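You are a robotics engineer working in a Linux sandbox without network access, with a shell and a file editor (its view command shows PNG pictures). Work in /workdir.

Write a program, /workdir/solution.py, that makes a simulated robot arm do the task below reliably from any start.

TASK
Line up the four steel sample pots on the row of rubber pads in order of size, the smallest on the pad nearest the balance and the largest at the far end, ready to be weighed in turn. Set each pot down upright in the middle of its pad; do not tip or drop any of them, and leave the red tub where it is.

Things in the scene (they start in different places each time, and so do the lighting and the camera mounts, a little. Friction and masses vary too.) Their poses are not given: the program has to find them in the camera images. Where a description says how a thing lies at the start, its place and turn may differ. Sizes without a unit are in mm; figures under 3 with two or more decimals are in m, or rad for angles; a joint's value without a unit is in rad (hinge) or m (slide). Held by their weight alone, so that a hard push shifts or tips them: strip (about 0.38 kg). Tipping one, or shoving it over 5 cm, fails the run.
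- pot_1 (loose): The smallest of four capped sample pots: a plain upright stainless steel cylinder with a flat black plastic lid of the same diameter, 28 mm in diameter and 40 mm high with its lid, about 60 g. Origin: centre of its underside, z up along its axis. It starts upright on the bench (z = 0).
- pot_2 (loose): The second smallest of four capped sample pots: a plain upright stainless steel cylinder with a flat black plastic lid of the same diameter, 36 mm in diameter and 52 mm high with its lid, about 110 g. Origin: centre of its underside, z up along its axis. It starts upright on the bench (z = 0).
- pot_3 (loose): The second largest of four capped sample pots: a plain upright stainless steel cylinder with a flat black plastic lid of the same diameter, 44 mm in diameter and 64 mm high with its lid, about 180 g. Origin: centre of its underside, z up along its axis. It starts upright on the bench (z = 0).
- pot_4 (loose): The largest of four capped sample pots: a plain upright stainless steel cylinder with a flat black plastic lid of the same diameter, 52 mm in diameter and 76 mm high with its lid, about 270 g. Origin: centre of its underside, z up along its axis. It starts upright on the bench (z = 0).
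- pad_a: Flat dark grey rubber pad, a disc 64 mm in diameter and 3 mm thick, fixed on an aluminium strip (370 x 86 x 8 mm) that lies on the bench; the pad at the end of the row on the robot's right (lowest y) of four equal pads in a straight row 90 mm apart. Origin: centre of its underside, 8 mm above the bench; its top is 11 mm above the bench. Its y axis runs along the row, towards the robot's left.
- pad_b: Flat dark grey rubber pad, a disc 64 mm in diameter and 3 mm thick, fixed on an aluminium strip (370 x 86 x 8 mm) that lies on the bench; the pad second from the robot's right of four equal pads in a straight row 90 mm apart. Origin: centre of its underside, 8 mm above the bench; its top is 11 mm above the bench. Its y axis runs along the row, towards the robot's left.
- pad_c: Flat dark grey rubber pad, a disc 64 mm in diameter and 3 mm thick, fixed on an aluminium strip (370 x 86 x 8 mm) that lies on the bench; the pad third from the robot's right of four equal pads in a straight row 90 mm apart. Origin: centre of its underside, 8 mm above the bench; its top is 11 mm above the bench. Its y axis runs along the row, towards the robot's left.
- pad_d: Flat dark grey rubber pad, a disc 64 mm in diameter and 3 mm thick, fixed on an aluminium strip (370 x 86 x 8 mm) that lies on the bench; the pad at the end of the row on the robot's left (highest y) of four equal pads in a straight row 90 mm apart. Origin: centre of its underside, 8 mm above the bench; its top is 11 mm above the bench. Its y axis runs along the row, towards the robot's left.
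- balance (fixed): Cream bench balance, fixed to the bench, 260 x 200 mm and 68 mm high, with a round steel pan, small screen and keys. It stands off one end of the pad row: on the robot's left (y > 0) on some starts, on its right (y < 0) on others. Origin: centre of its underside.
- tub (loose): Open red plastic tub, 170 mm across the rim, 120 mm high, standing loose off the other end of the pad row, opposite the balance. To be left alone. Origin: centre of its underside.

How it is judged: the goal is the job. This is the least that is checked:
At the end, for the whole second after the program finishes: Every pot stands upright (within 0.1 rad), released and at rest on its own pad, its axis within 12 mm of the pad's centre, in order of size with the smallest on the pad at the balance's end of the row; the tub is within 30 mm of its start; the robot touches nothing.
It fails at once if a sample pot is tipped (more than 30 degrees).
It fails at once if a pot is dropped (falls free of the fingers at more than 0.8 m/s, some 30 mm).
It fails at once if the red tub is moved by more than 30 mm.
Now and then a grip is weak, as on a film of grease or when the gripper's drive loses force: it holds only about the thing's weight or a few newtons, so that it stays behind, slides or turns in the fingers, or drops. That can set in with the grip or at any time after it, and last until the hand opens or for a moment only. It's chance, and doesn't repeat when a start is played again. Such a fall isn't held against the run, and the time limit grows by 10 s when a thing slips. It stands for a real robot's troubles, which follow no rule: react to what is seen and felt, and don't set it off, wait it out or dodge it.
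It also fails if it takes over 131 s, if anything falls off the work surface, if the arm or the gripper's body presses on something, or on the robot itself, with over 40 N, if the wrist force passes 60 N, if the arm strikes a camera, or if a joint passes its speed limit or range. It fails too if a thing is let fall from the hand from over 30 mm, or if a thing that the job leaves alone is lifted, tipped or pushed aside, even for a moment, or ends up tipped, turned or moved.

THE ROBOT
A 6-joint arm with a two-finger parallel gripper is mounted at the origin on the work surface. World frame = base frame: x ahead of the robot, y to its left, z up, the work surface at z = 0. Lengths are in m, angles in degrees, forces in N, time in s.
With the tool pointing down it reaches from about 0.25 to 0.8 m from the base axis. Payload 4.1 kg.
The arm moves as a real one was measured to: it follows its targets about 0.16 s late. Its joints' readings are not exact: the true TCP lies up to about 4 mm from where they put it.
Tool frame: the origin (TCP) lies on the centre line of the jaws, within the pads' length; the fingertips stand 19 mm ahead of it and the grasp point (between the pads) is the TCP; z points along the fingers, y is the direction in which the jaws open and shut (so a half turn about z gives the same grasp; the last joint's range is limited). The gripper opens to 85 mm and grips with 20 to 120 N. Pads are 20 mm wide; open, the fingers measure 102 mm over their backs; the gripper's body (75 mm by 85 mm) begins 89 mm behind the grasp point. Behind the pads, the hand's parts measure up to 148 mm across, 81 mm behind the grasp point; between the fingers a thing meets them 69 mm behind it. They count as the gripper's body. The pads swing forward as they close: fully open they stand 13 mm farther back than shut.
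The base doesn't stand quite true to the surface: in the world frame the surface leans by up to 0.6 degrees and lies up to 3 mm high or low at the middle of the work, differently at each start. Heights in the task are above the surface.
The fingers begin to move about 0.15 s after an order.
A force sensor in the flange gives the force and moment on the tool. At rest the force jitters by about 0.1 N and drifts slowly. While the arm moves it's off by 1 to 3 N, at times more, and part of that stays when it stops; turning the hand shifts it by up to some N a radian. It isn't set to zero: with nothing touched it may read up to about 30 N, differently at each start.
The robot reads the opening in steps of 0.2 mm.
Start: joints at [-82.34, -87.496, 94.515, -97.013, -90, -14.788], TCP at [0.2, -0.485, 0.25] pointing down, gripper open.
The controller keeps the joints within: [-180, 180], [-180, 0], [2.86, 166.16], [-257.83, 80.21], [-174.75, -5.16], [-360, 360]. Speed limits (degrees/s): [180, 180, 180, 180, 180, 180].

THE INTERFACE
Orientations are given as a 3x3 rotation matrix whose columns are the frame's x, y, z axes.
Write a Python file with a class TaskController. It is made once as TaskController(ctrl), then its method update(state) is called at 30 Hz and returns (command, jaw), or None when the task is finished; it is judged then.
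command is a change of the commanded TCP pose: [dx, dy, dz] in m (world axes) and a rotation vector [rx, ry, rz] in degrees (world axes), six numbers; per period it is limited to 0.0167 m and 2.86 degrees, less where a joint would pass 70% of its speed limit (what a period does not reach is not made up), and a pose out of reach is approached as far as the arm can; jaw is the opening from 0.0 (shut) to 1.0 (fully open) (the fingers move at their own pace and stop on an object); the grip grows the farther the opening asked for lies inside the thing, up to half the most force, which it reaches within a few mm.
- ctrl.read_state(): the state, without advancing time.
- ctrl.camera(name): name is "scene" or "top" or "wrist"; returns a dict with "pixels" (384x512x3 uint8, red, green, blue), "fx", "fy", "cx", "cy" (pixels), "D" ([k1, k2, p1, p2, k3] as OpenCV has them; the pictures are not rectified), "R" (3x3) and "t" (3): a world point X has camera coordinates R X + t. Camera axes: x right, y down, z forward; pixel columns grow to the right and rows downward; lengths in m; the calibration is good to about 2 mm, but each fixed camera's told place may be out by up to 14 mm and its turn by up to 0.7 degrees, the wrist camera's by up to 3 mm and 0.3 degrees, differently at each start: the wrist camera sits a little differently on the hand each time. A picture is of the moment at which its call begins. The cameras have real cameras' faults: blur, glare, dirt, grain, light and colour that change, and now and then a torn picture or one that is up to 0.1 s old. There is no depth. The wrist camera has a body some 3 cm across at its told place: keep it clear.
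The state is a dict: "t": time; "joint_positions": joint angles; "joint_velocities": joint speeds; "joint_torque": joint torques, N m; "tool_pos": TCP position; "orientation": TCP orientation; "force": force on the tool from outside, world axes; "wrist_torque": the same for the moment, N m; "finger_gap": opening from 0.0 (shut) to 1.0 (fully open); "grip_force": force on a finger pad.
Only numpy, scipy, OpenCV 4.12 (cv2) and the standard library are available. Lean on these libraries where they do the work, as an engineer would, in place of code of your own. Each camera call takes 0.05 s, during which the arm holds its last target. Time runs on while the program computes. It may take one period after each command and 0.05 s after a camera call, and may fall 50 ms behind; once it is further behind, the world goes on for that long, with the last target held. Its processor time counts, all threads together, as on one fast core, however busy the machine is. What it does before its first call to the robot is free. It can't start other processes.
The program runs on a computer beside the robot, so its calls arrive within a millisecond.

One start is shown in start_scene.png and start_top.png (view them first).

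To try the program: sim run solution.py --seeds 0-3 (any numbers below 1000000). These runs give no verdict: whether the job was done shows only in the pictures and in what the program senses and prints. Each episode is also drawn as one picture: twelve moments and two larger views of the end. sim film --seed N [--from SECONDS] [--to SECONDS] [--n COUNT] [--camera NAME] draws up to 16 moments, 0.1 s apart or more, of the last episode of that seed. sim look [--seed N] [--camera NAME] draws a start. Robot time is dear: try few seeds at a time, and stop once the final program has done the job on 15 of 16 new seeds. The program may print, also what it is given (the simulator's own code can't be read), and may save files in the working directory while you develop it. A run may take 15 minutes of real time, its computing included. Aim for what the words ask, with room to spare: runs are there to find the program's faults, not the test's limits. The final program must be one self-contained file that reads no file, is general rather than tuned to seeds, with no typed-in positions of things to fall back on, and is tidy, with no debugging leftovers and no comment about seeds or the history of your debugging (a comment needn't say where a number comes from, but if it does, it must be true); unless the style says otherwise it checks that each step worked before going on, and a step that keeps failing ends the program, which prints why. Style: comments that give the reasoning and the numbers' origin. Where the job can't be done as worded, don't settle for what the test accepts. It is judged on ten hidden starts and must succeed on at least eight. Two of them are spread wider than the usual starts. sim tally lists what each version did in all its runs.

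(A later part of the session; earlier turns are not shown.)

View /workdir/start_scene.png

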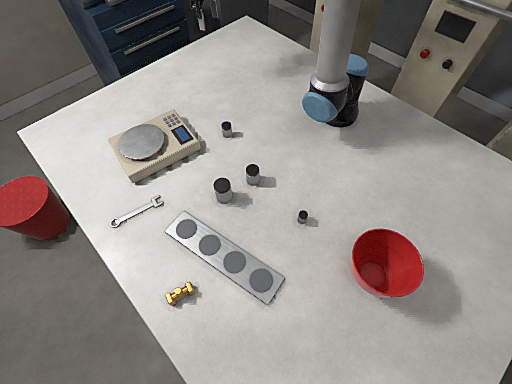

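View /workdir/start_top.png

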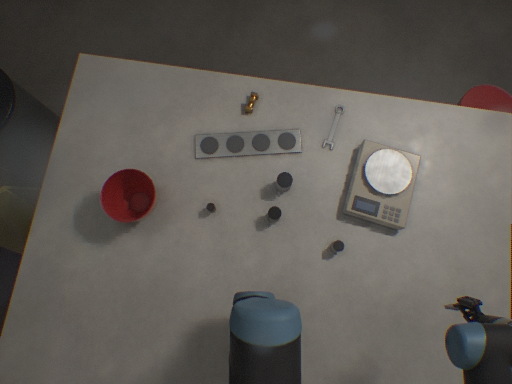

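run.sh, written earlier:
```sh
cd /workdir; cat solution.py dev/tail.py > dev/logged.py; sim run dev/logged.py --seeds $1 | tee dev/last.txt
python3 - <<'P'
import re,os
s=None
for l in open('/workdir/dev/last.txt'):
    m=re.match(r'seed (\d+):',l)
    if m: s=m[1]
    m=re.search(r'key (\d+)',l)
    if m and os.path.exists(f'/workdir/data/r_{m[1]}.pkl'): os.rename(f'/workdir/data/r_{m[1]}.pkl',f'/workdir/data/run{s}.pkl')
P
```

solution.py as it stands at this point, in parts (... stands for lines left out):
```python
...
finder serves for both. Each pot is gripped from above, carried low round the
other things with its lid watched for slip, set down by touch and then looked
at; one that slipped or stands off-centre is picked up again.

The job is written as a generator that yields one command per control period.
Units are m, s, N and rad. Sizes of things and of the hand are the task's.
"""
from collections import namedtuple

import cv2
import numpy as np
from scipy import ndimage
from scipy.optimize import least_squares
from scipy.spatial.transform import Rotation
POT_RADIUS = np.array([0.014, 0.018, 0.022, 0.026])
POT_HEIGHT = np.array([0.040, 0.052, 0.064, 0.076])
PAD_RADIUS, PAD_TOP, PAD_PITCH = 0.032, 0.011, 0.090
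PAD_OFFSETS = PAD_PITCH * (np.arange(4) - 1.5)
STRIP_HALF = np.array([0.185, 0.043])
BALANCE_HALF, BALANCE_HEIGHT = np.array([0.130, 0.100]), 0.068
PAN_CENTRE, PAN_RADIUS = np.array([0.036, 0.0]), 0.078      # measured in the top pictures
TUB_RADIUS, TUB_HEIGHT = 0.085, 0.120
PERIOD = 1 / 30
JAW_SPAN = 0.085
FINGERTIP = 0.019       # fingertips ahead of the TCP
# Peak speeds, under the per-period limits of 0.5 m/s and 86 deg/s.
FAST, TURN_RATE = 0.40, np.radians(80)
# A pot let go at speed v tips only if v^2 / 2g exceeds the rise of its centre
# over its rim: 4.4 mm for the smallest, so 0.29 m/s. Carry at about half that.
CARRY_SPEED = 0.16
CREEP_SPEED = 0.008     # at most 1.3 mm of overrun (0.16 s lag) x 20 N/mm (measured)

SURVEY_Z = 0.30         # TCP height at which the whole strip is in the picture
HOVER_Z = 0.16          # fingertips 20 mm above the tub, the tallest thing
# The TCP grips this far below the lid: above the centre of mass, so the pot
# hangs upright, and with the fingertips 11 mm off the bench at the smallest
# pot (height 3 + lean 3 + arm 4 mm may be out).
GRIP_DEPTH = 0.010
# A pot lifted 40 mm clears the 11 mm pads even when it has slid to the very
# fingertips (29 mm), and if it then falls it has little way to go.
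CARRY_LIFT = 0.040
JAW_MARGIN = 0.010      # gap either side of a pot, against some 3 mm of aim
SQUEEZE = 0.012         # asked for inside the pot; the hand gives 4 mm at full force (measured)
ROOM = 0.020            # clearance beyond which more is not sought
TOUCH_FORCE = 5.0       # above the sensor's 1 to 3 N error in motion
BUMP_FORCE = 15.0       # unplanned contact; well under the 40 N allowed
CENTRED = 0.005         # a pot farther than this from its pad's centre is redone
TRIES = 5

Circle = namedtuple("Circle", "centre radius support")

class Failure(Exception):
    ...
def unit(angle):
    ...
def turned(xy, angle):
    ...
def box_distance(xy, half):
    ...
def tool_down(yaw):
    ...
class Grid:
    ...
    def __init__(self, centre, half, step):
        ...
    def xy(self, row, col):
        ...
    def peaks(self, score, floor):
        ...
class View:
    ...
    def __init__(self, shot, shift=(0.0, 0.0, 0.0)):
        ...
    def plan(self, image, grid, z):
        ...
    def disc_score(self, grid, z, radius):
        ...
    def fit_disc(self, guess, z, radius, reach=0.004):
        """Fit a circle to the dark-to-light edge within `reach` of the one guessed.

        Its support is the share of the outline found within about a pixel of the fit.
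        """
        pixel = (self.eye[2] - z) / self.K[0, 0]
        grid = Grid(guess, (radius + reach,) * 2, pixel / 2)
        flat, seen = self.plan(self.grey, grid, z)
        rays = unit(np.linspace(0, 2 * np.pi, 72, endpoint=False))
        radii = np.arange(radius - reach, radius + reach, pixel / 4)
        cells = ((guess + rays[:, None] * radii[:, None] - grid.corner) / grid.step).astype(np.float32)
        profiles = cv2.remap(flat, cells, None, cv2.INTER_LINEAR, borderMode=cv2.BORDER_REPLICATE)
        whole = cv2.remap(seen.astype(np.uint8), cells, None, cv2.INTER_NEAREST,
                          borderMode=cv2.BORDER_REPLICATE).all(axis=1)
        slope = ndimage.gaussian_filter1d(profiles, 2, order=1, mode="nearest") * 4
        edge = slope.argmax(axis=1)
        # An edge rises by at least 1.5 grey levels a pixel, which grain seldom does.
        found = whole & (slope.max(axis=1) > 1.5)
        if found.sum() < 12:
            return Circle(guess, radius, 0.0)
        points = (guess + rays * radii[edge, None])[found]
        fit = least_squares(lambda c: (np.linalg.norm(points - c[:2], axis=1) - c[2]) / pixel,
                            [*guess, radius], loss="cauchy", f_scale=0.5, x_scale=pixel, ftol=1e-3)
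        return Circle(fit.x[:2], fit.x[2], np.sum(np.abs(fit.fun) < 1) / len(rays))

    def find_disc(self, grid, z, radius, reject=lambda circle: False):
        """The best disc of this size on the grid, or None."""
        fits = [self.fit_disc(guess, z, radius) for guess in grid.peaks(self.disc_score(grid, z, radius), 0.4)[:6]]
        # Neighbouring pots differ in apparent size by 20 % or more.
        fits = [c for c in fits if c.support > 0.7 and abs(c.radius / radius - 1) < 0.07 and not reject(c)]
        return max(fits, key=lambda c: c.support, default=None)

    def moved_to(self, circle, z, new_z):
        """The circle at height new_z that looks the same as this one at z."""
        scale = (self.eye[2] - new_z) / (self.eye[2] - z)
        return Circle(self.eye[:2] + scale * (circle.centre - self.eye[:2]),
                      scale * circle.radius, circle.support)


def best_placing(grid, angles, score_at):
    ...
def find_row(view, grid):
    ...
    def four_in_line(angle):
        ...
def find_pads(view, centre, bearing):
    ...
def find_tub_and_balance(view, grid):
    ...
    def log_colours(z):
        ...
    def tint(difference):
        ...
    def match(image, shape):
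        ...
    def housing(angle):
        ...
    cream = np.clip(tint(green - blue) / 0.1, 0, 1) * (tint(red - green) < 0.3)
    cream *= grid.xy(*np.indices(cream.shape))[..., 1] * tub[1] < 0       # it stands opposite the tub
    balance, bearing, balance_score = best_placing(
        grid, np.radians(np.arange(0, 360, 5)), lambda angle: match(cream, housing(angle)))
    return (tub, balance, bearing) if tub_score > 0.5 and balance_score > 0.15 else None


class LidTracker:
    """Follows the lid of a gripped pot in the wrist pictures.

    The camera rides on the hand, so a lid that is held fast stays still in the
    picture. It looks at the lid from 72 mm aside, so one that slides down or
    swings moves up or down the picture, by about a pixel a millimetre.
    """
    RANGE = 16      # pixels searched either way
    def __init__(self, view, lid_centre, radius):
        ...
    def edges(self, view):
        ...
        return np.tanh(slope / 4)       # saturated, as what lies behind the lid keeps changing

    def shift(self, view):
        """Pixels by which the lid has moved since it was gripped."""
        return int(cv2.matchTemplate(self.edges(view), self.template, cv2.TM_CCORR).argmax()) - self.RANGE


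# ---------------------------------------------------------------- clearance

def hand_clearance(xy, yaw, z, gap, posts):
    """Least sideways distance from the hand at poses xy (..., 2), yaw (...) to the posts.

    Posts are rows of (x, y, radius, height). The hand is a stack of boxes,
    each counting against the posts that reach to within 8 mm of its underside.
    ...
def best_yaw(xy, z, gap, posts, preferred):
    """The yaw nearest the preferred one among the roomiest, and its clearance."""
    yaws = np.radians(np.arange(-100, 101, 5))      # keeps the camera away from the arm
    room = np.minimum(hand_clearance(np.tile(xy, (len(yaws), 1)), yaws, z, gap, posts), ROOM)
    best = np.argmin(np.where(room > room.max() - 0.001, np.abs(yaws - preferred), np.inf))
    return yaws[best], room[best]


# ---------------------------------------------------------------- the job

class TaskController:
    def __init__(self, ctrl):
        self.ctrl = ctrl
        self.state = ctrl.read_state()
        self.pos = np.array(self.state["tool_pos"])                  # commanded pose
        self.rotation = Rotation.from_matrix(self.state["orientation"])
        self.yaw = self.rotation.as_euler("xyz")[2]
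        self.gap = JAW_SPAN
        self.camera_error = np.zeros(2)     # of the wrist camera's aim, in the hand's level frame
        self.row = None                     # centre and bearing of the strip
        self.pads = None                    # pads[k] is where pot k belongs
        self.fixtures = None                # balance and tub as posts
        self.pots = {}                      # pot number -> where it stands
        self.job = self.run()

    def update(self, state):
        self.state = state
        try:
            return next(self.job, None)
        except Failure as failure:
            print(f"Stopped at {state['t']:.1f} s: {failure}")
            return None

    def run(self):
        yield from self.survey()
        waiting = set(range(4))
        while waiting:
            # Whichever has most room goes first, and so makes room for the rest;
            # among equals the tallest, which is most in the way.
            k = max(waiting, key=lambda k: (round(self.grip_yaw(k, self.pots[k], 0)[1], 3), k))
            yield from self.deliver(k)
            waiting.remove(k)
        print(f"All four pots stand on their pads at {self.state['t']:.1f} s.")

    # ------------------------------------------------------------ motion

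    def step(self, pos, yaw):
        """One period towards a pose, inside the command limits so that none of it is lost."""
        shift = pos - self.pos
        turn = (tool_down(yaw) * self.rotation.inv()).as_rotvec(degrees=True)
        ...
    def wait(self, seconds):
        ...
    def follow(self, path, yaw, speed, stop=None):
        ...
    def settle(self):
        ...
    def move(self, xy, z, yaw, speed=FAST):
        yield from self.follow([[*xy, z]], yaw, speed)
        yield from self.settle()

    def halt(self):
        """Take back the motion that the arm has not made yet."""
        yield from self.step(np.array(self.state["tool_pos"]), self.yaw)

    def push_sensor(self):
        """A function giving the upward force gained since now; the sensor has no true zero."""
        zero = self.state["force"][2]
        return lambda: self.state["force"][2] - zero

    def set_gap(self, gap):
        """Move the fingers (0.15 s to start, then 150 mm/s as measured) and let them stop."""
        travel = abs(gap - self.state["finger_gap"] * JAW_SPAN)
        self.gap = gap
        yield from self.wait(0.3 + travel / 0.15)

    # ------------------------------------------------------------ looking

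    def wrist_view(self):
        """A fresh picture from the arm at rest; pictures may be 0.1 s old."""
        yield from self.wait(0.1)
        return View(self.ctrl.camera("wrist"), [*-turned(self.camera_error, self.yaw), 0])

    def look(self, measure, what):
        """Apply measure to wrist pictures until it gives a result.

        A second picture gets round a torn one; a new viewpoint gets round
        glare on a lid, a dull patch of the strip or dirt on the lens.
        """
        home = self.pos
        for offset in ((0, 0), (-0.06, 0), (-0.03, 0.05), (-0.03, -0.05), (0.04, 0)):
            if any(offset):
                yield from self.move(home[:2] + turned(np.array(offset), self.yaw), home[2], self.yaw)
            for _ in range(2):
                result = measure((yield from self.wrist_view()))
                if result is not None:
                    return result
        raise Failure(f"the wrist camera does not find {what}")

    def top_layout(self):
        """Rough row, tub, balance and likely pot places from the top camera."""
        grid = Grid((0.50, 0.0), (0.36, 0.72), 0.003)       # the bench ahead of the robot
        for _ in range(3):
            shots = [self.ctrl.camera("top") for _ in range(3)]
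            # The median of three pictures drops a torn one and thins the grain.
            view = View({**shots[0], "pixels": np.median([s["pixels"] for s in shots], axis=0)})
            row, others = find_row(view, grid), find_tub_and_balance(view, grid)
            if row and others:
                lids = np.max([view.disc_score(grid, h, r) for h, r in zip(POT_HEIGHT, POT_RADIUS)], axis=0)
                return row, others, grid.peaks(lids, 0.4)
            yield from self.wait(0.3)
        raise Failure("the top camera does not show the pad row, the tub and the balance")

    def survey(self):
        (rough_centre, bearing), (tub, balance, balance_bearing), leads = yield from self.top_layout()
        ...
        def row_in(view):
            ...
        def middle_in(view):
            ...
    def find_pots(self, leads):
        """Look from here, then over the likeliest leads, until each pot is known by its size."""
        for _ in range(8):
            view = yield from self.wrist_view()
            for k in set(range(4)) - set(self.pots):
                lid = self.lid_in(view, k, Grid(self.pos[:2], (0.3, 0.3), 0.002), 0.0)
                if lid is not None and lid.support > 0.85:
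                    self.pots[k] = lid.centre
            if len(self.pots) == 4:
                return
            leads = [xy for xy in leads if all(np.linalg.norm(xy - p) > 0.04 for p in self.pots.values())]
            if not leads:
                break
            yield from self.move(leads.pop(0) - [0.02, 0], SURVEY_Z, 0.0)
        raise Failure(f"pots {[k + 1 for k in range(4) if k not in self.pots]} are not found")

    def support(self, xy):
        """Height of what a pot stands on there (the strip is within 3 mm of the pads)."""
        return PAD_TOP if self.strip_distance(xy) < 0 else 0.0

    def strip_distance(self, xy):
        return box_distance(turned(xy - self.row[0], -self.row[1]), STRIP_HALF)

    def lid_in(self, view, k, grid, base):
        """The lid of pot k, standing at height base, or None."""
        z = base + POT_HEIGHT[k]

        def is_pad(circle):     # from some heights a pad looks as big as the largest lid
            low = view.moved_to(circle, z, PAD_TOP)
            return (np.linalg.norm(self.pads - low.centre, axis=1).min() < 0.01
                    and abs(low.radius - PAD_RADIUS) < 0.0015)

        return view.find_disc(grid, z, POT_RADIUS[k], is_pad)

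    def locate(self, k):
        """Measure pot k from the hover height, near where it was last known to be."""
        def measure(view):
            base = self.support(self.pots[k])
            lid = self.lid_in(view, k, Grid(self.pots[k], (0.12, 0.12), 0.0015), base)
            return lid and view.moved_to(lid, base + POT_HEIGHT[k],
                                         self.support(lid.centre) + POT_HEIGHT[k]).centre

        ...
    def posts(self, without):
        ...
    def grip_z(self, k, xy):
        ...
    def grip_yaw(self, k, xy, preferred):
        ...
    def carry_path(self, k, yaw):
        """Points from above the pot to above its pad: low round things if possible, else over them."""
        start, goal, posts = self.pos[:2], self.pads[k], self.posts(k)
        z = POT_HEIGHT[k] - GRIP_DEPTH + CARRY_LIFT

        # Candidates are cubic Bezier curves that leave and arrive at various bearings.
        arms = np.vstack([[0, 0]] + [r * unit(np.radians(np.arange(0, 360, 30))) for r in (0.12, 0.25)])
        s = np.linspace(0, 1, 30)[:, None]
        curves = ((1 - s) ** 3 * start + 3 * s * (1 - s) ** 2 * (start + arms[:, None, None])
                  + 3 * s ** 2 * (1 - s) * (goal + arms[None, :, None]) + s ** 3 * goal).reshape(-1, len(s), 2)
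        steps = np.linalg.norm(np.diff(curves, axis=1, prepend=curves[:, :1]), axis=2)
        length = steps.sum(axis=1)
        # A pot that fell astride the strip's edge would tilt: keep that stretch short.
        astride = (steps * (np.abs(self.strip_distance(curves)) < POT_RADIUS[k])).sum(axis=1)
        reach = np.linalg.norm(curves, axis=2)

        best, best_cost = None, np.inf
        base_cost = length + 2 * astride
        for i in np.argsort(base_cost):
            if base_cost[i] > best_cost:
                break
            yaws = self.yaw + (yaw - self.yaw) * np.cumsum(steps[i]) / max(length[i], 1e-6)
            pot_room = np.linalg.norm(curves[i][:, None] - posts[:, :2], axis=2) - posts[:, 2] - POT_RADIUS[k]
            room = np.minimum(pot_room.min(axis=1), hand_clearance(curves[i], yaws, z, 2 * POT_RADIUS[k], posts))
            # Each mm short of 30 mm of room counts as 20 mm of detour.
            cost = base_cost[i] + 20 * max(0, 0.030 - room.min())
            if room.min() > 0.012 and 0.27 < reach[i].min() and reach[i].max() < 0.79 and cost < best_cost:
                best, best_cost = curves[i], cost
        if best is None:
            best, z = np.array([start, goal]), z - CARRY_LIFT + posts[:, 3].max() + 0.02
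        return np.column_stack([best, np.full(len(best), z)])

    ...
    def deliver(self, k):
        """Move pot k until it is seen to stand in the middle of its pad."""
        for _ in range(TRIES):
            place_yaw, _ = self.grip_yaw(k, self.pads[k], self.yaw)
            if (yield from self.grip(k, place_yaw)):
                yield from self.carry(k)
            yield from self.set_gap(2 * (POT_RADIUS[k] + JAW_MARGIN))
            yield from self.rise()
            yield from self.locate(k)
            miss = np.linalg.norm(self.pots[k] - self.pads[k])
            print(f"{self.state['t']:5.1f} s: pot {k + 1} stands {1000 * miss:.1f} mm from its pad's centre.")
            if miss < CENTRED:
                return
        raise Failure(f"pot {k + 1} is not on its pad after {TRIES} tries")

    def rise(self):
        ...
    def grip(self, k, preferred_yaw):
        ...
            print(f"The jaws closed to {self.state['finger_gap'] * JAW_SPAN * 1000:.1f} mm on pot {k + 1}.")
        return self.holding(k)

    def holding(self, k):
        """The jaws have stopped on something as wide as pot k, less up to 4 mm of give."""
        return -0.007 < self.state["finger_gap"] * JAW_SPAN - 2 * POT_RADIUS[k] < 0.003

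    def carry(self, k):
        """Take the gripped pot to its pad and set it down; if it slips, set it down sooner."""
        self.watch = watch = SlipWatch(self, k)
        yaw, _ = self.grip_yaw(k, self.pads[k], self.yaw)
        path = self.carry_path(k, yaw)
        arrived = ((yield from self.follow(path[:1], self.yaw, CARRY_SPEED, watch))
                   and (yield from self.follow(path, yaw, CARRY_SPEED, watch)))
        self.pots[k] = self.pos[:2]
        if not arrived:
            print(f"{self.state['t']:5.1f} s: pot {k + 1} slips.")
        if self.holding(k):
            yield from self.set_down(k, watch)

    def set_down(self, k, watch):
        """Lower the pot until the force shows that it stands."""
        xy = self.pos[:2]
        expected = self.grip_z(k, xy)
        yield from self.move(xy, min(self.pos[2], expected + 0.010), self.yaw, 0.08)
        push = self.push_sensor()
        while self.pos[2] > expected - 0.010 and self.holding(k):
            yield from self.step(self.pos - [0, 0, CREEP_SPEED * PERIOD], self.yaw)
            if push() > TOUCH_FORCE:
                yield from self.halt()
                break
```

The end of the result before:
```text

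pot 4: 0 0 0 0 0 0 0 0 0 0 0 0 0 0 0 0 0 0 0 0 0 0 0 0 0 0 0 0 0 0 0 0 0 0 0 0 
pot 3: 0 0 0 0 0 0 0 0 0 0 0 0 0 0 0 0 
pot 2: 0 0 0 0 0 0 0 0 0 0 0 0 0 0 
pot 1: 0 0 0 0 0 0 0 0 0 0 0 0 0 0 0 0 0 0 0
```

```bash
cd /workdir; python3 - <<'E'
s=open('solution.py').read()
def rep(a,b):
    global s
    assert s.count(a)==1,a
    s=s.replace(a,b)
def between(a,b,new):
    global s
    i=s.index(a); j=s.index(b,i) if b else len(s); s=s[:i]+new+s[j:]
rep("from collections import namedtuple","from collections import deque, namedtuple")
between("    def carry(self",None,'''    def carry(self, k):
        """Take the gripped pot to its pad and set it down; if it slips, set it down sooner."""
        yaw, _ = self.grip_yaw(k, self.pads[k], self.yaw)
        path = self.carry_path(k, yaw)
        watch = SlipWatch(self.ctrl, self.state["tool_pos"] + [0, 0, GRIP_DEPTH], POT_RADIUS[k])

        def lift_failed():
            return watch.update(self.state) or not self.holding(k)

        def carry_failed():     # over the strip there is no level place for it short of the pad
            return (watch.update(self.state) and not self.over_strip(k, self.pos[:2])) or not self.holding(k)

        if (yield from self.follow(path[:1], self.yaw, LIFT_SPEED, lift_failed)):
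            yield from self.follow(path, yaw, CARRY_SPEED, carry_failed)
        self.pots[k] = self.pos[:2]
        yield from self.set_down(k, watch)
        if watch.slipped or not self.holding(k):
            print(f"{self.state['t']:5.1f} s: pot {k + 1} slipped {'in' if self.holding(k) else 'out of'} the fingers.")

    def set_down(self, k, watch):
        """Lower the pot until the force shows that it stands, or it has left the fingers."""
        expected = self.grip_z(k, self.pos[:2])
        push = self.push_sensor()
        while self.holding(k) and self.pos[2] > expected - TOUCH_BAND:
            if watch.update(self.state):
                speed = 2 * CREEP_SPEED     # it hangs lower than it did, so may touch at any height
            else:
                speed = 0.04 if self.pos[2] > expected + TOUCH_BAND else CREEP_SPEED
            yield from self.step(self.pos - [0, 0, speed * PERIOD], self.yaw)
            if push() > TOUCH_FORCE:
                break
        # A weak grip lets the pot slide up without force: at the band's end it stands too.
        yield from self.halt()
''')
between("class LidTracker","# ---------------------------------------------------------------- clearance",'''class SlipWatch:
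    """Watches a gripped pot for slip, by the grip force and by its lid in the wrist pictures.

    The camera rides on the hand, so a lid that is held fast stays still in the
    picture. It sees the lid from 72 mm aside, so one that slides down or
    swings moves up or down the picture, by about a pixel a millimetre.
    """

    RANGE = 16      # pixels searched either way

    def __init__(self, ctrl, lid_centre, radius):
        self.ctrl, self.periods, self.moved, self.slipped = ctrl, 0, False, False
        view = View(ctrl.camera("wrist"))
        # Take in the lid's front and back rims; the fingers hide its sides.
        rim = lid_centre + radius * np.column_stack([unit(np.linspace(0, 2 * np.pi, 24)), np.zeros(24)])
        pixels = cv2.projectPoints(rim, cv2.Rodrigues(view.R)[0], view.t, view.K, view.D)[0]
        left, top, width, height = cv2.boundingRect(pixels.astype(np.float32))
        self.window = np.s_[top - 10 - self.RANGE:top + height + 6 + self.RANGE,
                            left + width // 4:left + 3 * width // 4]
        self.template = self.edges(view)[self.RANGE:-self.RANGE]

    def edges(self, view):
        slope = cv2.Sobel(view.grey[self.window], -1, 0, 1, scale=1 / 8)
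        return np.tanh(slope / 4)       # saturated, as what lies behind the lid keeps changing

    def lid_shift(self, view):
        return int(cv2.matchTemplate(self.edges(view), self.template, cv2.TM_CCORR).argmax()) - self.RANGE

    def update(self, state):
        """Call once a period. True from the moment that the pot has slipped."""
        self.periods += 1
        # A picture stalls the arm for 0.05 s, so take one every third period, and
        # another at once to confirm a shift, since one picture may be torn.
        if not self.slipped and (self.moved or self.periods % 3 == 0):
            moved = abs(self.lid_shift(View(self.ctrl.camera("wrist")))) >= 3
            self.slipped, self.moved = moved and self.moved, moved
        self.slipped |= state["grip_force"] < 10        # half the gripper's least sound grip
        return self.slipped


''')
between("    def push_sensor","    def set_gap",'''    def push_sensor(self):
        """A function, to be called once a period, giving the rise in upward force over 10 periods.

        The sensor has no true zero and drifts in motion; a touch shows as a quick rise.
        """
        readings = deque(maxlen=10)

        def rise():
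            readings.append(self.state["force"][2])
            return readings[-1] - readings[0]
        return rise

''')
rep('''        """Take back the motion that the arm has not made yet."""
        yield from self.step(np.array(self.state["tool_pos"]), self.yaw)''','''        """Take back the descent that the lagging arm has not made yet."""
        yield from self.step(np.array([*self.pos[:2], self.state["tool_pos"][2]]), self.yaw)''')
rep("CREEP_SPEED =","LIFT_SPEED = 0.08       # a pot that stays behind is noticed before the fingers are off it\nCREEP_SPEED =")
rep("TOUCH_FORCE =","TOUCH_BAND = 0.012      # heights differ by up to 0.6 deg x 0.7 m of lean plus the arm's 4 mm\nTOUCH_FORCE =")
rep('''    def lid_in(''','''    def over_strip(self, k, xy):
        return self.strip_distance(xy) < POT_RADIUS[k] + 0.004

    def lid_in(''')
between("        # A pot that fell astride","        for i in np.argsort",'''        # A pot that fell on the edge of the strip or of a pad would tilt: keep that stretch short.
        base_cost = length + 2 * (steps * self.over_strip(k, curves)).sum(axis=1)
        # Stay in reach, and short of the row's far side, where there is unsurveyed clutter.
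        reach = np.linalg.norm(curves, axis=2)
        beyond = (curves - self.row[0]) @ unit(self.row[1] - np.pi / 2)
        base_cost[(reach.min(axis=1) < 0.26) | (reach.max(axis=1) > 0.79)
                  | (beyond.max(axis=1) > max(beyond[0, 0], 0) + 0.02)] = np.inf

        best, best_cost = None, np.inf
''')
rep("if base_cost[i] > best_cost:","if base_cost[i] >= best_cost:")
rep("if room.min() > 0.012 and 0.27 < reach[i].min() and reach[i].max() < 0.79 and cost < best_cost:","if room.min() > 0.012 and cost < best_cost:")
between("        waiting = set(range(4))\n","    # ------------------------------------------------------------ motion",'''        for _ in range(2):
            waiting = [k for k in range(4) if self.miss(k) > CENTRED]
            while waiting:
                # Whichever has most room goes first, and so makes room for the rest;
                # among equals the tallest, which is most in the way.
                k = max(waiting, key=lambda k: (round(self.grip_yaw(k, self.pots[k], 0)[1], 3), k))
                yield from self.deliver(k)
                waiting.remove(k)
            # Look along the finished row, in case a later pot disturbed an earlier one.
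            for k in sorted(range(4), key=lambda k: np.linalg.norm(self.pads[k] - self.pos[:2])):
                yield from self.move(self.pads[k], HOVER_Z, self.yaw)
                yield from self.locate(k)
            if all(self.miss(k) <= CENTRED for k in range(4)):
                print(f"Done at {self.state['t']:.1f} s; the pots are",
                      ", ".join(f"{1000 * self.miss(k):.1f}" for k in range(4)), "mm from their pads' centres.")
                return
        raise Failure("the pots do not stay centred on their pads")

    def miss(self, k):
        return np.linalg.norm(self.pots[k] - self.pads[k])

''')
between("            miss = np.linalg.norm(self.pots[k] - self.pads[k])\n","                return\n        raise Failure(f\"pot {k + 1} is not on",'''            print(f"{self.state['t']:5.1f} s: pot {k + 1} stands {1000 * self.miss(k):.1f} mm from its pad's centre.")
            if self.miss(k) <= CENTRED:
''')
open('solution.py','w').write(s)
E
cat > dev/ld.py <<'E'
import sys,pickle; sys.path.insert(0,'/workdir')
from solution import *
np.set_printoptions(precision=4,suppress=True,linewidth=200)
def load(s):
    d=pickle.load(open(f'/workdir/data/run{s}.pkl','rb'))
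    for x in d['shots']:
        if x[1]['pixels'].ndim<3: x[1]['pixels']=cv2.imdecode(x[1]['pixels'],1)
    return d
def sheet(ims,w=4,f=1):
    ims=[i[...,::-1] for i in ims]; ims+= [ims[0]*0]*(-len(ims)%w)
    cv2.imwrite('/workdir/m.png',cv2.resize(np.vstack([np.hstack(ims[i:i+w]) for i in range(0,len(ims),w)]),None,fx=f,fy=f,interpolation=cv2.INTER_AREA))
E
bash dev/run.sh 4-9
```

```text
seed 4: ran (67.07 s, 1.02 s of it while the program computed)
  peaks (forces smoothed over 0.04 s; joint_speed as a share of its limit): {'wrist_N': 14.25, 'joint_speed': 0.62}
  printed:
     25.3 s: pot 4 stands 0.8 mm from its pad's centre.
     37.0 s: pot 3 stands 0.8 mm from its pad's centre.
     48.8 s: pot 2 stands 0.5 mm from its pad's centre.
     62.2 s: pot 1 stands 0.1 mm from its pad's centre.
    Done at 65.5 s; the pots are 0.1, 0.5, 0.6, 0.6 mm from their pads' centres.
    key 11130 camerr [-1.  -0.4]
seed 5: ran (77.18 s, 0.99 s of it while the program computed)
  peaks (forces smoothed over 0.04 s; joint_speed as a share of its limit): {'wrist_N': 15.25, 'joint_speed': 0.44}
  printed:
     26.6 s: pot 4 stands 1.1 mm from its pad's centre.
     41.9 s: pot 3 stands 1.2 mm from its pad's centre.
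     54.1 s: pot 2 stands 0.6 mm from its pad's centre.
     70.7 s: pot 1 stands 0.4 mm from its pad's centre.
    Done at 75.6 s; the pots are 0.4, 0.7, 1.2, 1.1 mm from their pads' centres.
    key 41507 camerr [ 1.5 -1.4]
seed 6: ran (73.33 s, 1.06 s of it while the program computed)
  peaks (forces smoothed over 0.04 s; joint_speed as a share of its limit): {'wrist_N': 15.12, 'joint_speed': 0.6}
  printed:
     24.4 s: pot 4 stands 1.0 mm from its pad's centre.
     38.6 s: pot 3 stands 0.7 mm from its pad's centre.
     53.9 s: pot 2 stands 0.6 mm from its pad's centre.
     68.5 s: pot 1 stands 0.6 mm from its pad's centre.
    Done at 71.8 s; the pots are 0.5, 0.7, 0.7, 1.0 mm from their pads' centres.
    key 19576 camerr [-2.9 -0.9]
seed 7: ran (60.15 s, 0.97 s of it while the program computed)
  peaks (forces smoothed over 0.04 s; joint_speed as a share of its limit): {'wrist_N': 17.45, 'joint_speed': 0.53}
  printed:
     16.5 s: pot 4 slipped in the fingers.
     18.1 s: pot 4 stands 128.4 mm from its pad's centre.
     28.4 s: pot 4 stands 1.0 mm from its pad's centre.
     40.4 s: pot 3 stands 0.8 mm from its pad's centre.
    Stopped at 58.7 s: the wrist camera does not find pot 1 standing near [0.655 0.144]
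    key 3182 camerr [-2.9  0.2]
seed 8: ran (77.13 s, 1.01 s of it while the program computed)
  peaks (forces smoothed over 0.04 s; joint_speed as a share of its limit): {'wrist_N': 37.01, 'joint_speed': 0.44}
  printed:
     25.5 s: pot 4 stands 1.1 mm from its pad's centre.
     39.4 s: pot 2 stands 0.7 mm from its pad's centre.
     44.5 s: pot 1 slipped in the fingers.
     46.3 s: pot 1 stands 279.5 mm from its pad's centre.
     58.6 s: pot 1 stands 0.5 mm from its pad's centre.
     71.6 s: pot 3 stands 1.0 mm from its pad's centre.
    Done at 75.6 s; the pots are 0.4, 0.7, 1.0, 1.1 mm from their pads' centres.
    key 3662 camerr [-2. -0.]
seed 9: ran (71.98 s, 1.0 s of it while the program computed)
  peaks (forces smoothed over 0.04 s; joint_speed as a share of its limit): {'wrist_N': 15.54, 'joint_speed': 0.44}
  printed:
     26.1 s: pot 4 stands 1.0 mm from its pad's centre.
     38.4 s: pot 3 stands 1.0 mm from its pad's centre.
     50.3 s: pot 2 stands 0.7 mm from its pad's centre.
     65.6 s: pot 1 stands 0.7 mm from its pad's centre.
    Done at 70.5 s; the pots are 0.7, 0.7, 1.0, 1.0 mm from their pads' centres.
    key 65297 camerr [-0.  -1.9]
seed 4 drawn, picture: /workdir/pics/film_19_4.png
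seed 5 drawn, picture: /workdir/pics/film_19_5.png
seed 6 drawn, picture: /workdir/pics/film_19_6.png
seed 7 drawn, picture: /workdir/pics/film_19_7.png
seed 8 drawn, picture: /workdir/pics/film_19_8.png
seed 9 drawn, picture: /workdir/pics/film_19_9.png
6 run
```

```bash
cd /workdir; cat > dev/t5.py <<'E'
from ld import *
d=load(7)
S=[s for s in d['shots'] if s[3]=='wrist_view'][-10:]
for n,c,st,w in S:
    yaw=Rotation.from_matrix(st['orientation']).as_euler('xyz')[2]
    v=View(c,[*-turned(d['err'],yaw),0]); g=Grid(d['pads'][0],(.12,.12),.0015)
    print([(f.centre-d['pads'][0],round(f.radius*1e3,1),round(f.support,2)) for f in [v.fit_disc(p,.051,.014) for p in [d['pads'][0],*g.peaks(v.disc_score(g,.051,.014),.4)[:2]]]])
sheet([s[1]['pixels'] for s in S[::2]],3)
d=load(8)
for st,p,g,n in d['log']:
    if 42.9<st['t']<44.9: print(round(st['t'],2),st['tool_pos'],round(p[2],4),round(st['finger_gap']*85,1),round(st['grip_force'],1),st['force'],n[2:])
E
python3 dev/t5.py
```

View /workdir/m.png

```text
[(array([-0.001 , -0.0001]), np.float64(13.8), np.float64(0.69)), (array([-0.0009, -0.0002]), np.float64(13.8), np.float64(0.67)), (array([0.0551, 0.092 ]), np.float64(16.7), np.float64(0.29))]
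[(array([-0.0009, -0.0002]), np.float64(13.8), np.float64(0.69)), (array([-0.0009, -0.0002]), np.float64(13.8), np.float64(0.69)), (array([0.0564, 0.0927]), np.float64(15.6), np.float64(0.31))]
[(array([-0.0006, -0.0005]), np.float64(13.6), np.float64(0.74)), (array([-0.0031, -0.0011]), np.float64(15.5), np.float64(0.38))]
[(array([-0.0004, -0.0003]), np.float64(13.6), np.float64(0.75)), (array([-0.0029, -0.0013]), np.float64(15.5), np.float64(0.4))]
[(array([-0.001 , -0.0007]), np.float64(13.8), np.float64(0.65)), (array([-0.001 , -0.0007]), np.float64(13.7), np.float64(0.67))]
[(array([-0.0009, -0.0007]), np.float64(13.7), np.float64(0.69)), (array([-0.0009, -0.0007]), np.float64(13.7), np.float64(0.69))]
[(array([-0.0008, -0.0002]), np.float64(13.7), np.float64(0.5)), (array([-0.0192, -0.0122]), np.float64(13.0), np.float64(0.35)), (array([-0.0007,  0.    ]), np.float64(13.8), np.float64(0.68))]
[(array([-0.0008, -0.    ]), np.float64(13.6), np.float64(0.51)), (array([-0.0198, -0.0119]), np.float64(12.6), np.float64(0.36)), (array([-0.0007,  0.0001]), np.float64(13.7), np.float64(0.67))]
[(array([-0.001 , -0.0001]), np.float64(14.2), np.float64(0.57)), (array([-0.0016, -0.001 ]), np.float64(14.7), np.float64(0.62)), (array([-0.0087, -0.0162]), np.float64(13.9), np.float64(0.33))]
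[(array([-0.001, -0.   ]), np.float64(14.2), np.float64(0.54)), (array([-0.0016, -0.0009]), np.float64(14.7), np.float64(0.61)), (array([-0.0087, -0.0153]), np.float64(14.2), np.float64(0.28))]
42.91 [0.4237 0.0023 0.0333] 0.03 48.0 0.0 [5.5995 6.5    7.1467] ['grip', 'follow', 'step']
42.94 [0.4237 0.0023 0.0322] 0.03 48.0 0.0 [5.1082 6.526  6.2131] ['grip', 'settle', 'wait', 'step']
42.98 [0.4237 0.0023 0.0315] 0.03 48.0 0.0 [5.6005 6.5092 6.8654] ['grip', 'settle', 'wait', 'step']
43.01 [0.4237 0.0023 0.031 ] 0.03 48.0 0.0 [5.4037 6.9688 7.3187] ['grip', 'settle', 'wait', 'step']
43.04 [0.4237 0.0023 0.0306] 0.03 48.0 0.0 [5.3983 6.5266 7.2806] ['grip', 'settle', 'wait', 'step']
43.08 [0.4237 0.0023 0.0304] 0.03 48.0 0.0 [5.2637 6.4986 6.9046] ['grip', 'settle', 'wait', 'step']
43.11 [0.4237 0.0023 0.0303] 0.03 48.0 0.0 [5.3113 5.9265 7.3522] ['grip', 'settle', 'wait', 'step']
43.14 [0.4237 0.0023 0.0302] 0.03 48.0 0.0 [4.9535 6.4289 7.4057] ['grip', 'settle', 'wait', 'step']
43.17 [0.4237 0.0023 0.0301] 0.03 48.0 0.0 [5.0982 6.2321 7.5358] ['grip', 'settle', 'wait', 'step']
43.21 [0.4237 0.0023 0.0301] 0.03 48.0 0.0 [5.2925 6.2707 7.3928] ['grip', 'set_gap', 'wait', 'step']
43.24 [0.4237 0.0023 0.03  ] 0.03 48.0 0.0 [5.3855 6.325  7.366 ] ['grip', 'set_gap', 'wait', 'step']
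43.27 [0.4237 0.0023 0.03  ] 0.03 48.0 0.0 [5.274  6.4049 7.3409] ['grip', 'set_gap', 'wait', 'step']
43.31 [0.4237 0.0023 0.03  ] 0.03 48.0 0.0 [5.3527 6.0244 7.5102] ['grip', 'set_gap', 'wait', 'step']
43.34 [0.4237 0.0023 0.03  ] 0.03 46.6 0.0 [5.2035 6.428  7.336 ] ['grip', 'set_gap', 'wait', 'step']
43.38 [0.4237 0.0023 0.03  ] 0.03 42.1 0.0 [5.3236 6.3567 7.3134] ['grip', 'set_gap', 'wait', 'step']
43.41 [0.4237 0.0023 0.03  ] 0.03 37.1 0.0 [5.1558 6.2488 7.2264] ['grip', 'set_gap', 'wait', 'step']
43.44 [0.4237 0.0023 0.03  ] 0.03 32.2 0.0 [5.3526 6.3423 7.2725] ['grip', 'set_gap', 'wait', 'step']
43.48 [0.4237 0.0023 0.03  ] 0.03 27.2 6.8 [ 1.0944  4.6353 12.1638] ['grip', 'set_gap', 'wait', 'step']
43.51 [0.4241 0.0022 0.0304] 0.03 24.2 59.5 [ 4.487   6.6117 18.2237] ['grip', 'set_gap', 'wait', 'step']
43.54 [0.4241 0.0022 0.0305] 0.03 24.2 59.5 [ 3.5403  7.1143 16.8512] ['grip', 'set_gap', 'wait', 'step']
43.58 [0.4241 0.0022 0.0305] 0.03 24.2 59.5 [ 3.6696  6.6034 16.7081] ['grip', 'set_gap', 'wait', 'step']
43.61 [0.4241 0.0022 0.0305] 0.03 24.2 59.5 [ 3.8661  6.7734 16.7563] ['grip', 'set_gap', 'wait', 'step']
43.64 [0.4241 0.0022 0.0304] 0.03 24.2 59.4 [ 4.5404  6.2826 12.8559] ['grip', 'set_gap', 'wait', 'step']
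43.67 [0.4241 0.0022 0.0304] 0.03 24.2 59.4 [ 4.6975  6.2585 13.8416] ['grip', 'set_gap', 'wait', 'step']
43.76 [0.4238 0.0023 0.0301] 0.0301 27.4 6.5 [5.5946 6.6598 6.7523] ['carry', 'follow', 'step']
43.79 [0.4237 0.0023 0.03  ] 0.0295 27.5 3.8 [5.4368 6.5011 7.5867] ['carry', 'set_down', 'step']
43.83 [0.4238 0.0023 0.03  ] 0.029 27.5 3.8 [5.0699 6.4254 7.5333] ['carry', 'set_down', 'step']
43.86 [0.4238 0.0023 0.0299] 0.0285 27.5 3.8 [5.4814 6.7263 8.0882] ['carry', 'set_down', 'step']
43.89 [0.4238 0.0023 0.0297] 0.0279 27.5 3.8 [5.2433 6.434  7.7141] ['carry', 'set_down', 'step']
43.92 [0.4238 0.0023 0.0294] 0.0274 27.5 3.8 [5.2158 6.5025 7.6894] ['carry', 'set_down', 'step']
43.96 [0.4238 0.0023 0.029 ] 0.0269 27.5 4.3 [5.1578 6.2937 7.7665] ['carry', 'set_down', 'step']
43.99 [0.4238 0.0023 0.0286] 0.0263 27.5 4.7 [5.1768 6.811  8.1294] ['carry', 'set_down', 'step']
44.02 [0.4238 0.0023 0.0281] 0.0258 27.5 4.8 [5.4774 6.811  7.7685] ['carry', 'set_down', 'step']
44.06 [0.4238 0.0023 0.0276] 0.0253 27.5 4.8 [5.4079 6.8654 7.9522] ['carry', 'set_down', 'step']
44.09 [0.4238 0.0023 0.0271] 0.0247 27.5 4.9 [5.7318 7.0178 8.6278] ['carry', 'set_down', 'step']
44.12 [0.4238 0.0023 0.0266] 0.0242 27.5 4.9 [5.3496 6.8914 8.0838] ['carry', 'set_down', 'step']
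44.16 [0.4238 0.0023 0.0261] 0.0237 27.5 5.0 [5.2459 7.2361 8.0191] ['carry', 'set_down', 'step']
44.19 [0.4238 0.0023 0.0255] 0.0231 27.5 5.0 [5.2596 6.9351 8.4046] ['carry', 'set_down', 'step']
44.23 [0.4238 0.0023 0.025 ] 0.0226 27.5 5.1 [5.7247 7.0213 7.6061] ['carry', 'set_down', 'step']
44.26 [0.4238 0.0023 0.0245] 0.0221 27.5 5.2 [5.3069 6.827  8.0787] ['carry', 'set_down', 'step']
44.29 [0.4238 0.0023 0.024 ] 0.0215 27.5 5.2 [5.4909 6.8659 8.1822] ['carry', 'set_down', 'step']
44.33 [0.4238 0.0023 0.0234] 0.021 27.5 5.3 [5.7994 6.9766 8.0303] ['carry', 'set_down', 'step']
44.36 [0.4238 0.0023 0.0229] 0.0205 27.5 5.4 [5.7472 6.8581 7.9576] ['carry', 'set_down', 'step']
44.39 [0.4238 0.0023 0.0224] 0.0199 27.5 5.4 [6.0123 7.2144 8.0037] ['carry', 'set_down', 'step']
44.42 [0.4244 0.0021 0.0224] 0.0194 24.8 61.3 [-1.6132  9.3842 38.7958] ['carry', 'set_down', 'step']
44.46 [0.4247 0.002  0.0223] 0.0224 24.8 62.1 [-3.2221  9.2607 46.9812] ['carry', 'set_down', 'halt', 'step']
44.49 [0.425  0.0019 0.0223] 0.0224 24.8 62.2 [-2.5837  8.9842 46.2402] ['set_gap', 'wait', 'step']
44.52 [0.4249 0.0019 0.0224] 0.0224 24.8 60.6 [ 2.1722  7.92   30.9674] ['set_gap', 'wait', 'step']
44.56 [0.4249 0.002  0.0225] 0.0224 24.8 59.5 [ 6.8501  6.4783 19.4148] ['set_gap', 'wait', 'step']
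44.59 [0.4247 0.002  0.0226] 0.0224 24.8 59.1 [ 7.2423  6.3456 15.0568] ['set_gap', 'wait', 'step']
44.62 [0.4245 0.0021 0.0226] 0.0224 26.3 29.5 [5.6386 6.673  6.8019] ['set_gap', 'wait', 'step']
44.66 [0.424  0.0022 0.0224] 0.0224 30.7 0.0 [5.3517 7.1435 7.2595] ['set_gap', 'wait', 'step']
44.69 [0.4238 0.0023 0.0223] 0.0224 35.7 0.0 [5.5972 6.5113 7.5654] ['set_gap', 'wait', 'step']
44.73 [0.4238 0.0023 0.0223] 0.0224 40.7 0.0 [5.4674 6.5101 7.7057] ['set_gap', 'wait', 'step']
44.76 [0.4237 0.0023 0.0223] 0.0224 45.5 0.0 [5.59   6.7461 7.6907] ['set_gap', 'wait', 'step']
44.79 [0.4237 0.0023 0.0224] 0.0224 47.8 0.0 [5.4835 6.5024 7.434 ] ['set_gap', 'wait', 'step']
44.83 [0.4237 0.0023 0.0224] 0.0224 48.0 0.0 [5.558  6.7972 7.7125] ['set_gap', 'wait', 'step']
44.86 [0.4237 0.0023 0.0224] 0.0224 48.0 0.0 [5.5506 6.7109 7.5372] ['set_gap', 'wait', 'step']
44.89 [0.4237 0.0023 0.0224] 0.0224 48.0 0.0 [5.4995 6.6164 7.5107] ['set_gap', 'wait', 'step']
```

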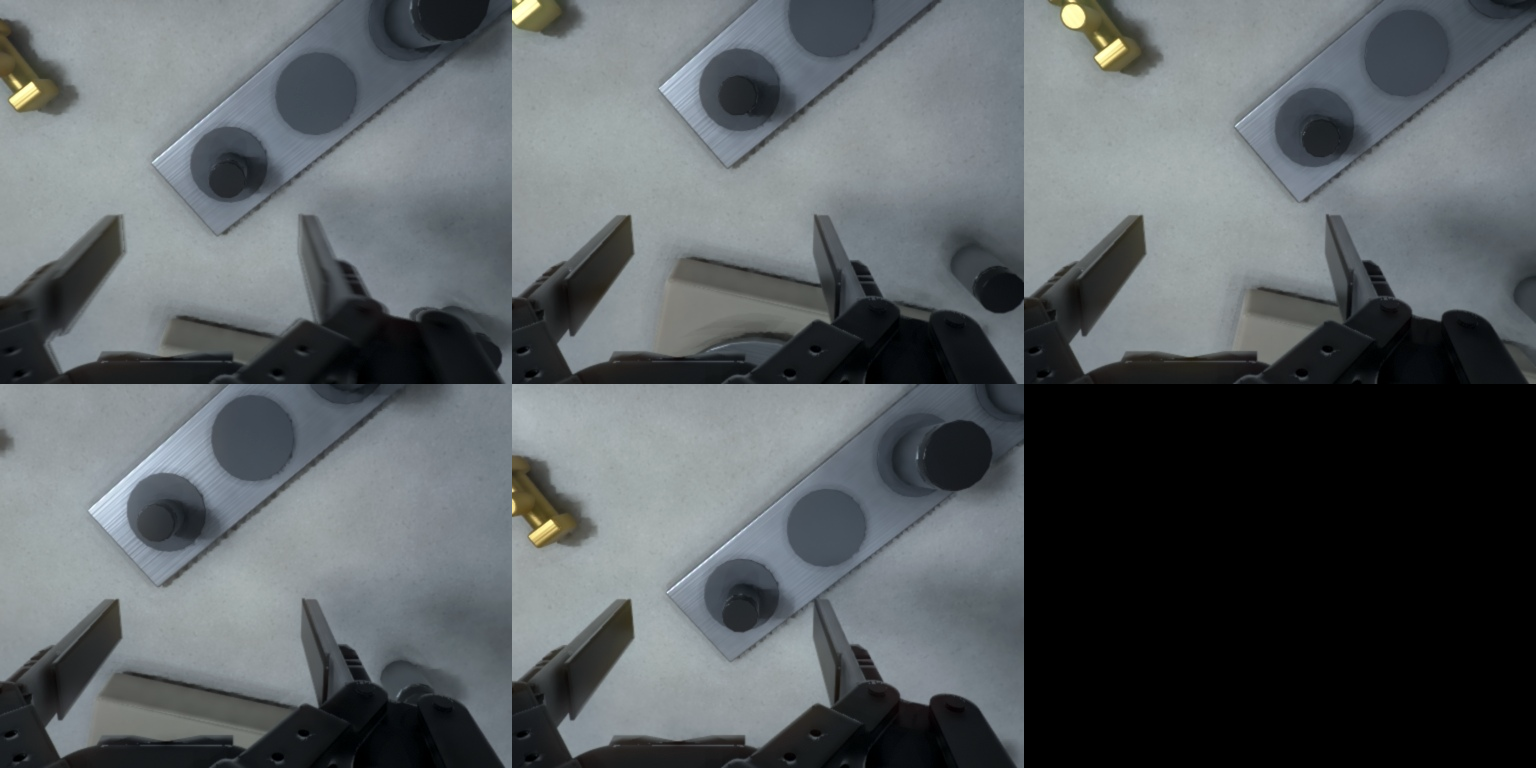

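```bash
cd /workdir; python3 - <<'E'
s=open('solution.py').read()
def rep(a,b):
    global s
    assert s.count(a)==1,a
    s=s.replace(a,b)
def between(a,b,new):
    global s
    i=s.index(a); j=s.index(b,i) if b else len(s); s=s[:i]+new+s[j:]
between("        edge = slope.argmax(axis=1)","    def moved_to",'''        # An edge is a peak in the slope of at least 1.5 grey levels a pixel, which grain seldom makes.
        edges = (slope == ndimage.maximum_filter1d(slope, 5)) & (slope > 1.5) & whole[:, None]
        found = edges.any(axis=1)
        if found.sum() < 12:
            return Circle(guess, radius, 0.0)
        points = (guess + rays[:, None] * radii[:, None])[found]
        edges, slope = edges[found], slope[found]

        def misfit(circle, xy):
            return (np.linalg.norm(xy - circle[:2], axis=-1) - circle[2]) / pixel

        # Each ray votes first with its strongest edge. That may be a shadow's or
        # the pot's foot, so it then votes with the edge nearest the circle so found.
        circle, choice = [*guess, radius], np.where(edges, slope, 0).argmax(axis=1)
        for _ in range(2):
            circle = least_squares(misfit, circle, args=(points[np.arange(len(points)), choice],),
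                                   loss="cauchy", f_scale=0.5, x_scale=pixel, ftol=1e-3).x
            distance = np.where(edges, np.abs(misfit(circle, points)), np.inf)
            choice = distance.argmin(axis=1)
        return Circle(circle[:2], circle[2], np.sum(distance.min(axis=1) < 1) / len(rays))

    def find_disc(self, grid, z, radius, support=0.7, reject=lambda circle: False):
        """The best disc of this size on the grid that has this much support, or None."""
        fits = [self.fit_disc(guess, z, radius) for guess in grid.peaks(self.disc_score(grid, z, radius), 0.35)[:6]]
        # Neighbouring pots differ in apparent size by 20 % or more.
        fits = [c for c in fits if c.support >= support and abs(c.radius / radius - 1) < 0.07 and not reject(c)]
        return max(fits, key=lambda c: c.support, default=None)

''')
rep("def lid_in(self, view, k, grid, base):","def lid_in(self, view, k, grid, base, support):")
rep("view.find_disc(grid, z, POT_RADIUS[k], is_pad)","view.find_disc(grid, z, POT_RADIUS[k], support, is_pad)")
rep("""(0.3, 0.3), 0.002), 0.0)
                if lid is not None and lid.support > 0.85:""","""(0.3, 0.3), 0.002), 0.0, support=0.9)
                if lid is not None:""")
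rep("0.0015), base)","0.0015), base, support=0.7)")
rep('''            yield from self.follow(path, yaw, CARRY_SPEED, carry_failed)
        self.pots[k] = self.pos[:2]
        yield from self.set_down(k, watch)
''','''            yield from self.follow(path, yaw, CARRY_SPEED, carry_failed)
            band = TOUCH_BAND
        else:
            band = 0.0      # back where it was gripped, so the height is known
        self.pots[k] = self.pos[:2]
        yield from self.set_down(k, watch, band)
''')
between("    def set_down(","        # A weak grip lets",'''    def set_down(self, k, watch, band):
        """Lower the pot until the force shows that it stands, which is within `band` of the known height."""
        expected = self.grip_z(k, self.pos[:2])
        push = self.push_sensor()
        while self.holding(k) and self.pos[2] > expected - band:
            if watch.update(self.state):
                speed = 2 * CREEP_SPEED     # it hangs lower than it did, so may touch at any height
            else:
                speed = 0.04 if self.pos[2] > expected + band else CREEP_SPEED
            yield from self.step(self.pos - [0, 0, speed * PERIOD], self.yaw)
            if push() > TOUCH_FORCE:
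                break
''')
open('solution.py','w').write(s)
E
cat > dev/t6.py <<'E'
from ld import *
import sys
# every size tried on every resting wrist picture; truth = a fit near where that pot began or ended
for seed in map(int,sys.argv[1:]):
    d=load(seed); T=TaskController.__new__(TaskController); T.pads=d['pads']; T.row=d['row']
    ts=np.array([l[0]['t'] for l in d['log']])
    start={}
    for st,p,g,n in d['log']:
        if 'grip' in n and 'set_gap' in n: start.setdefault(int(round((g+.012-.028)/.008)),[]).append(p[:2])
    true=[];false=[];loc=[]
    for n,c,st,w in d['shots']:
        if w!='wrist_view': continue
        yaw=Rotation.from_matrix(st['orientation']).as_euler('xyz')[2]
        v=View(c,[*-turned(d['err'],yaw),0]); hi=st['tool_pos'][2]>.2
        g=Grid(st['tool_pos'][:2],(.3,.3),.002) if hi else Grid(st['tool_pos'][:2],(.12,.12),.0015)
        for k in range(4):
            for base in ([0] if hi else [0,.011]):
                z=base+POT_HEIGHT[k]
                for p in g.peaks(v.disc_score(g,z,POT_RADIUS[k]),.35)[:6]:
                    f=v.fit_disc(p,z,POT_RADIUS[k])
                    if abs(f.radius/POT_RADIUS[k]-1)>.07 or f.support<.55: continue
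                    low=v.moved_to(f,z,PAD_TOP)
                    if np.linalg.norm(d['pads']-low.centre,axis=1).min()<.01 and abs(low.radius-.032)<.0015: continue
                    ok=np.linalg.norm(np.array(start.get(k,[[9,9]])+[d['pads'][k]])-f.centre,axis=1).min()<.012
                    if not ok: false.append((round(f.support,2),'H' if hi else 'L',k+1,round(st['t'],1),round(f.radius/POT_RADIUS[k],2)))
                    elif not hi and np.linalg.norm(f.centre-st['tool_pos'][:2])<.02 and base==T.support(f.centre): loc.append((round(f.support,2),round(f.radius/POT_RADIUS[k],2)))
    print(seed,'true',[tuple(map(float,x)) for x in sorted(loc)[:4]],len(loc),'ratio',min(x[1] for x in loc),max(x[1] for x in loc),'\n   false',[(float(a),b,c,e,float(f)) for a,b,c,e,f in sorted(false)[::-1][:5]])
E
python3 dev/t6.py 2 4 5 6 7 8 9
```

```text
2 true [(0.61, 0.99), (0.62, 0.99), (0.88, 0.97), (0.88, 0.97)] 9 ratio 0.96 0.99 
   false [(0.79, 'H', 3, 4.9, 0.95), (0.6, 'H', 3, 6.3, 1.02), (0.58, 'H', 2, 6.3, 0.94), (0.57, 'L', 1, 36.9, 1.0)]
4 true [(0.9, 0.96), (0.93, 0.97), (0.94, 0.97), (0.97, 0.97)] 12 ratio 0.96 0.97 
   false [(0.6, 'H', 1, 7.4, 1.0), (0.58, 'H', 4, 4.3, 0.94), (0.56, 'L', 1, 9.2, 1.05)]
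5 true [(0.81, 0.96), (0.86, 0.96), (0.89, 0.96), (0.89, 0.97)] 13 ratio 0.95 0.98 
   false [(0.58, 'L', 1, 15.8, 1.07), (0.58, 'H', 1, 3.5, 0.95), (0.56, 'L', 3, 73.7, 0.94), (0.56, 'L', 2, 28.8, 1.03), (0.56, 'L', 2, 28.8, 1.0)]
6 true [(0.85, 0.96), (0.88, 0.98), (0.93, 0.96), (0.93, 0.98)] 12 ratio 0.96 0.99 
   false [(0.71, 'H', 4, 6.2, 0.96), (0.71, 'H', 3, 7.3, 0.94), (0.67, 'H', 2, 7.3, 1.0), (0.67, 'H', 2, 3.1, 0.94), (0.65, 'H', 1, 3.3, 0.96)]
7 true [(0.79, 0.99), (0.81, 0.98), (0.97, 0.98), (0.99, 0.98)] 9 ratio 0.96 0.99 
   false [(1.0, 'H', 2, 6.8, 0.98), (0.88, 'L', 2, 29.8, 0.99), (0.88, 'L', 2, 29.8, 0.96), (0.88, 'H', 2, 5.8, 1.0), (0.65, 'H', 2, 4.6, 1.06)]
8 true [(0.86, 0.96), (0.94, 0.98), (0.96, 0.97), (0.97, 0.97)] 14 ratio 0.96 0.98 
   false [(0.71, 'H', 1, 6.1, 1.07), (0.68, 'H', 1, 5.0, 1.06), (0.67, 'H', 3, 6.1, 0.94), (0.67, 'H', 1, 7.7, 1.05), (0.64, 'H', 2, 6.1, 1.01)]
9 true [(0.83, 0.97), (0.85, 0.98), (0.85, 0.98), (0.88, 0.98)] 14 ratio 0.96 0.98 
   false [(0.67, 'H', 4, 4.7, 0.94), (0.61, 'H', 3, 4.7, 1.05), (0.6, 'H', 3, 7.6, 0.95), (0.6, 'H', 1, 7.6, 0.98), (0.6, 'H', 1, 4.7, 1.0)]
```

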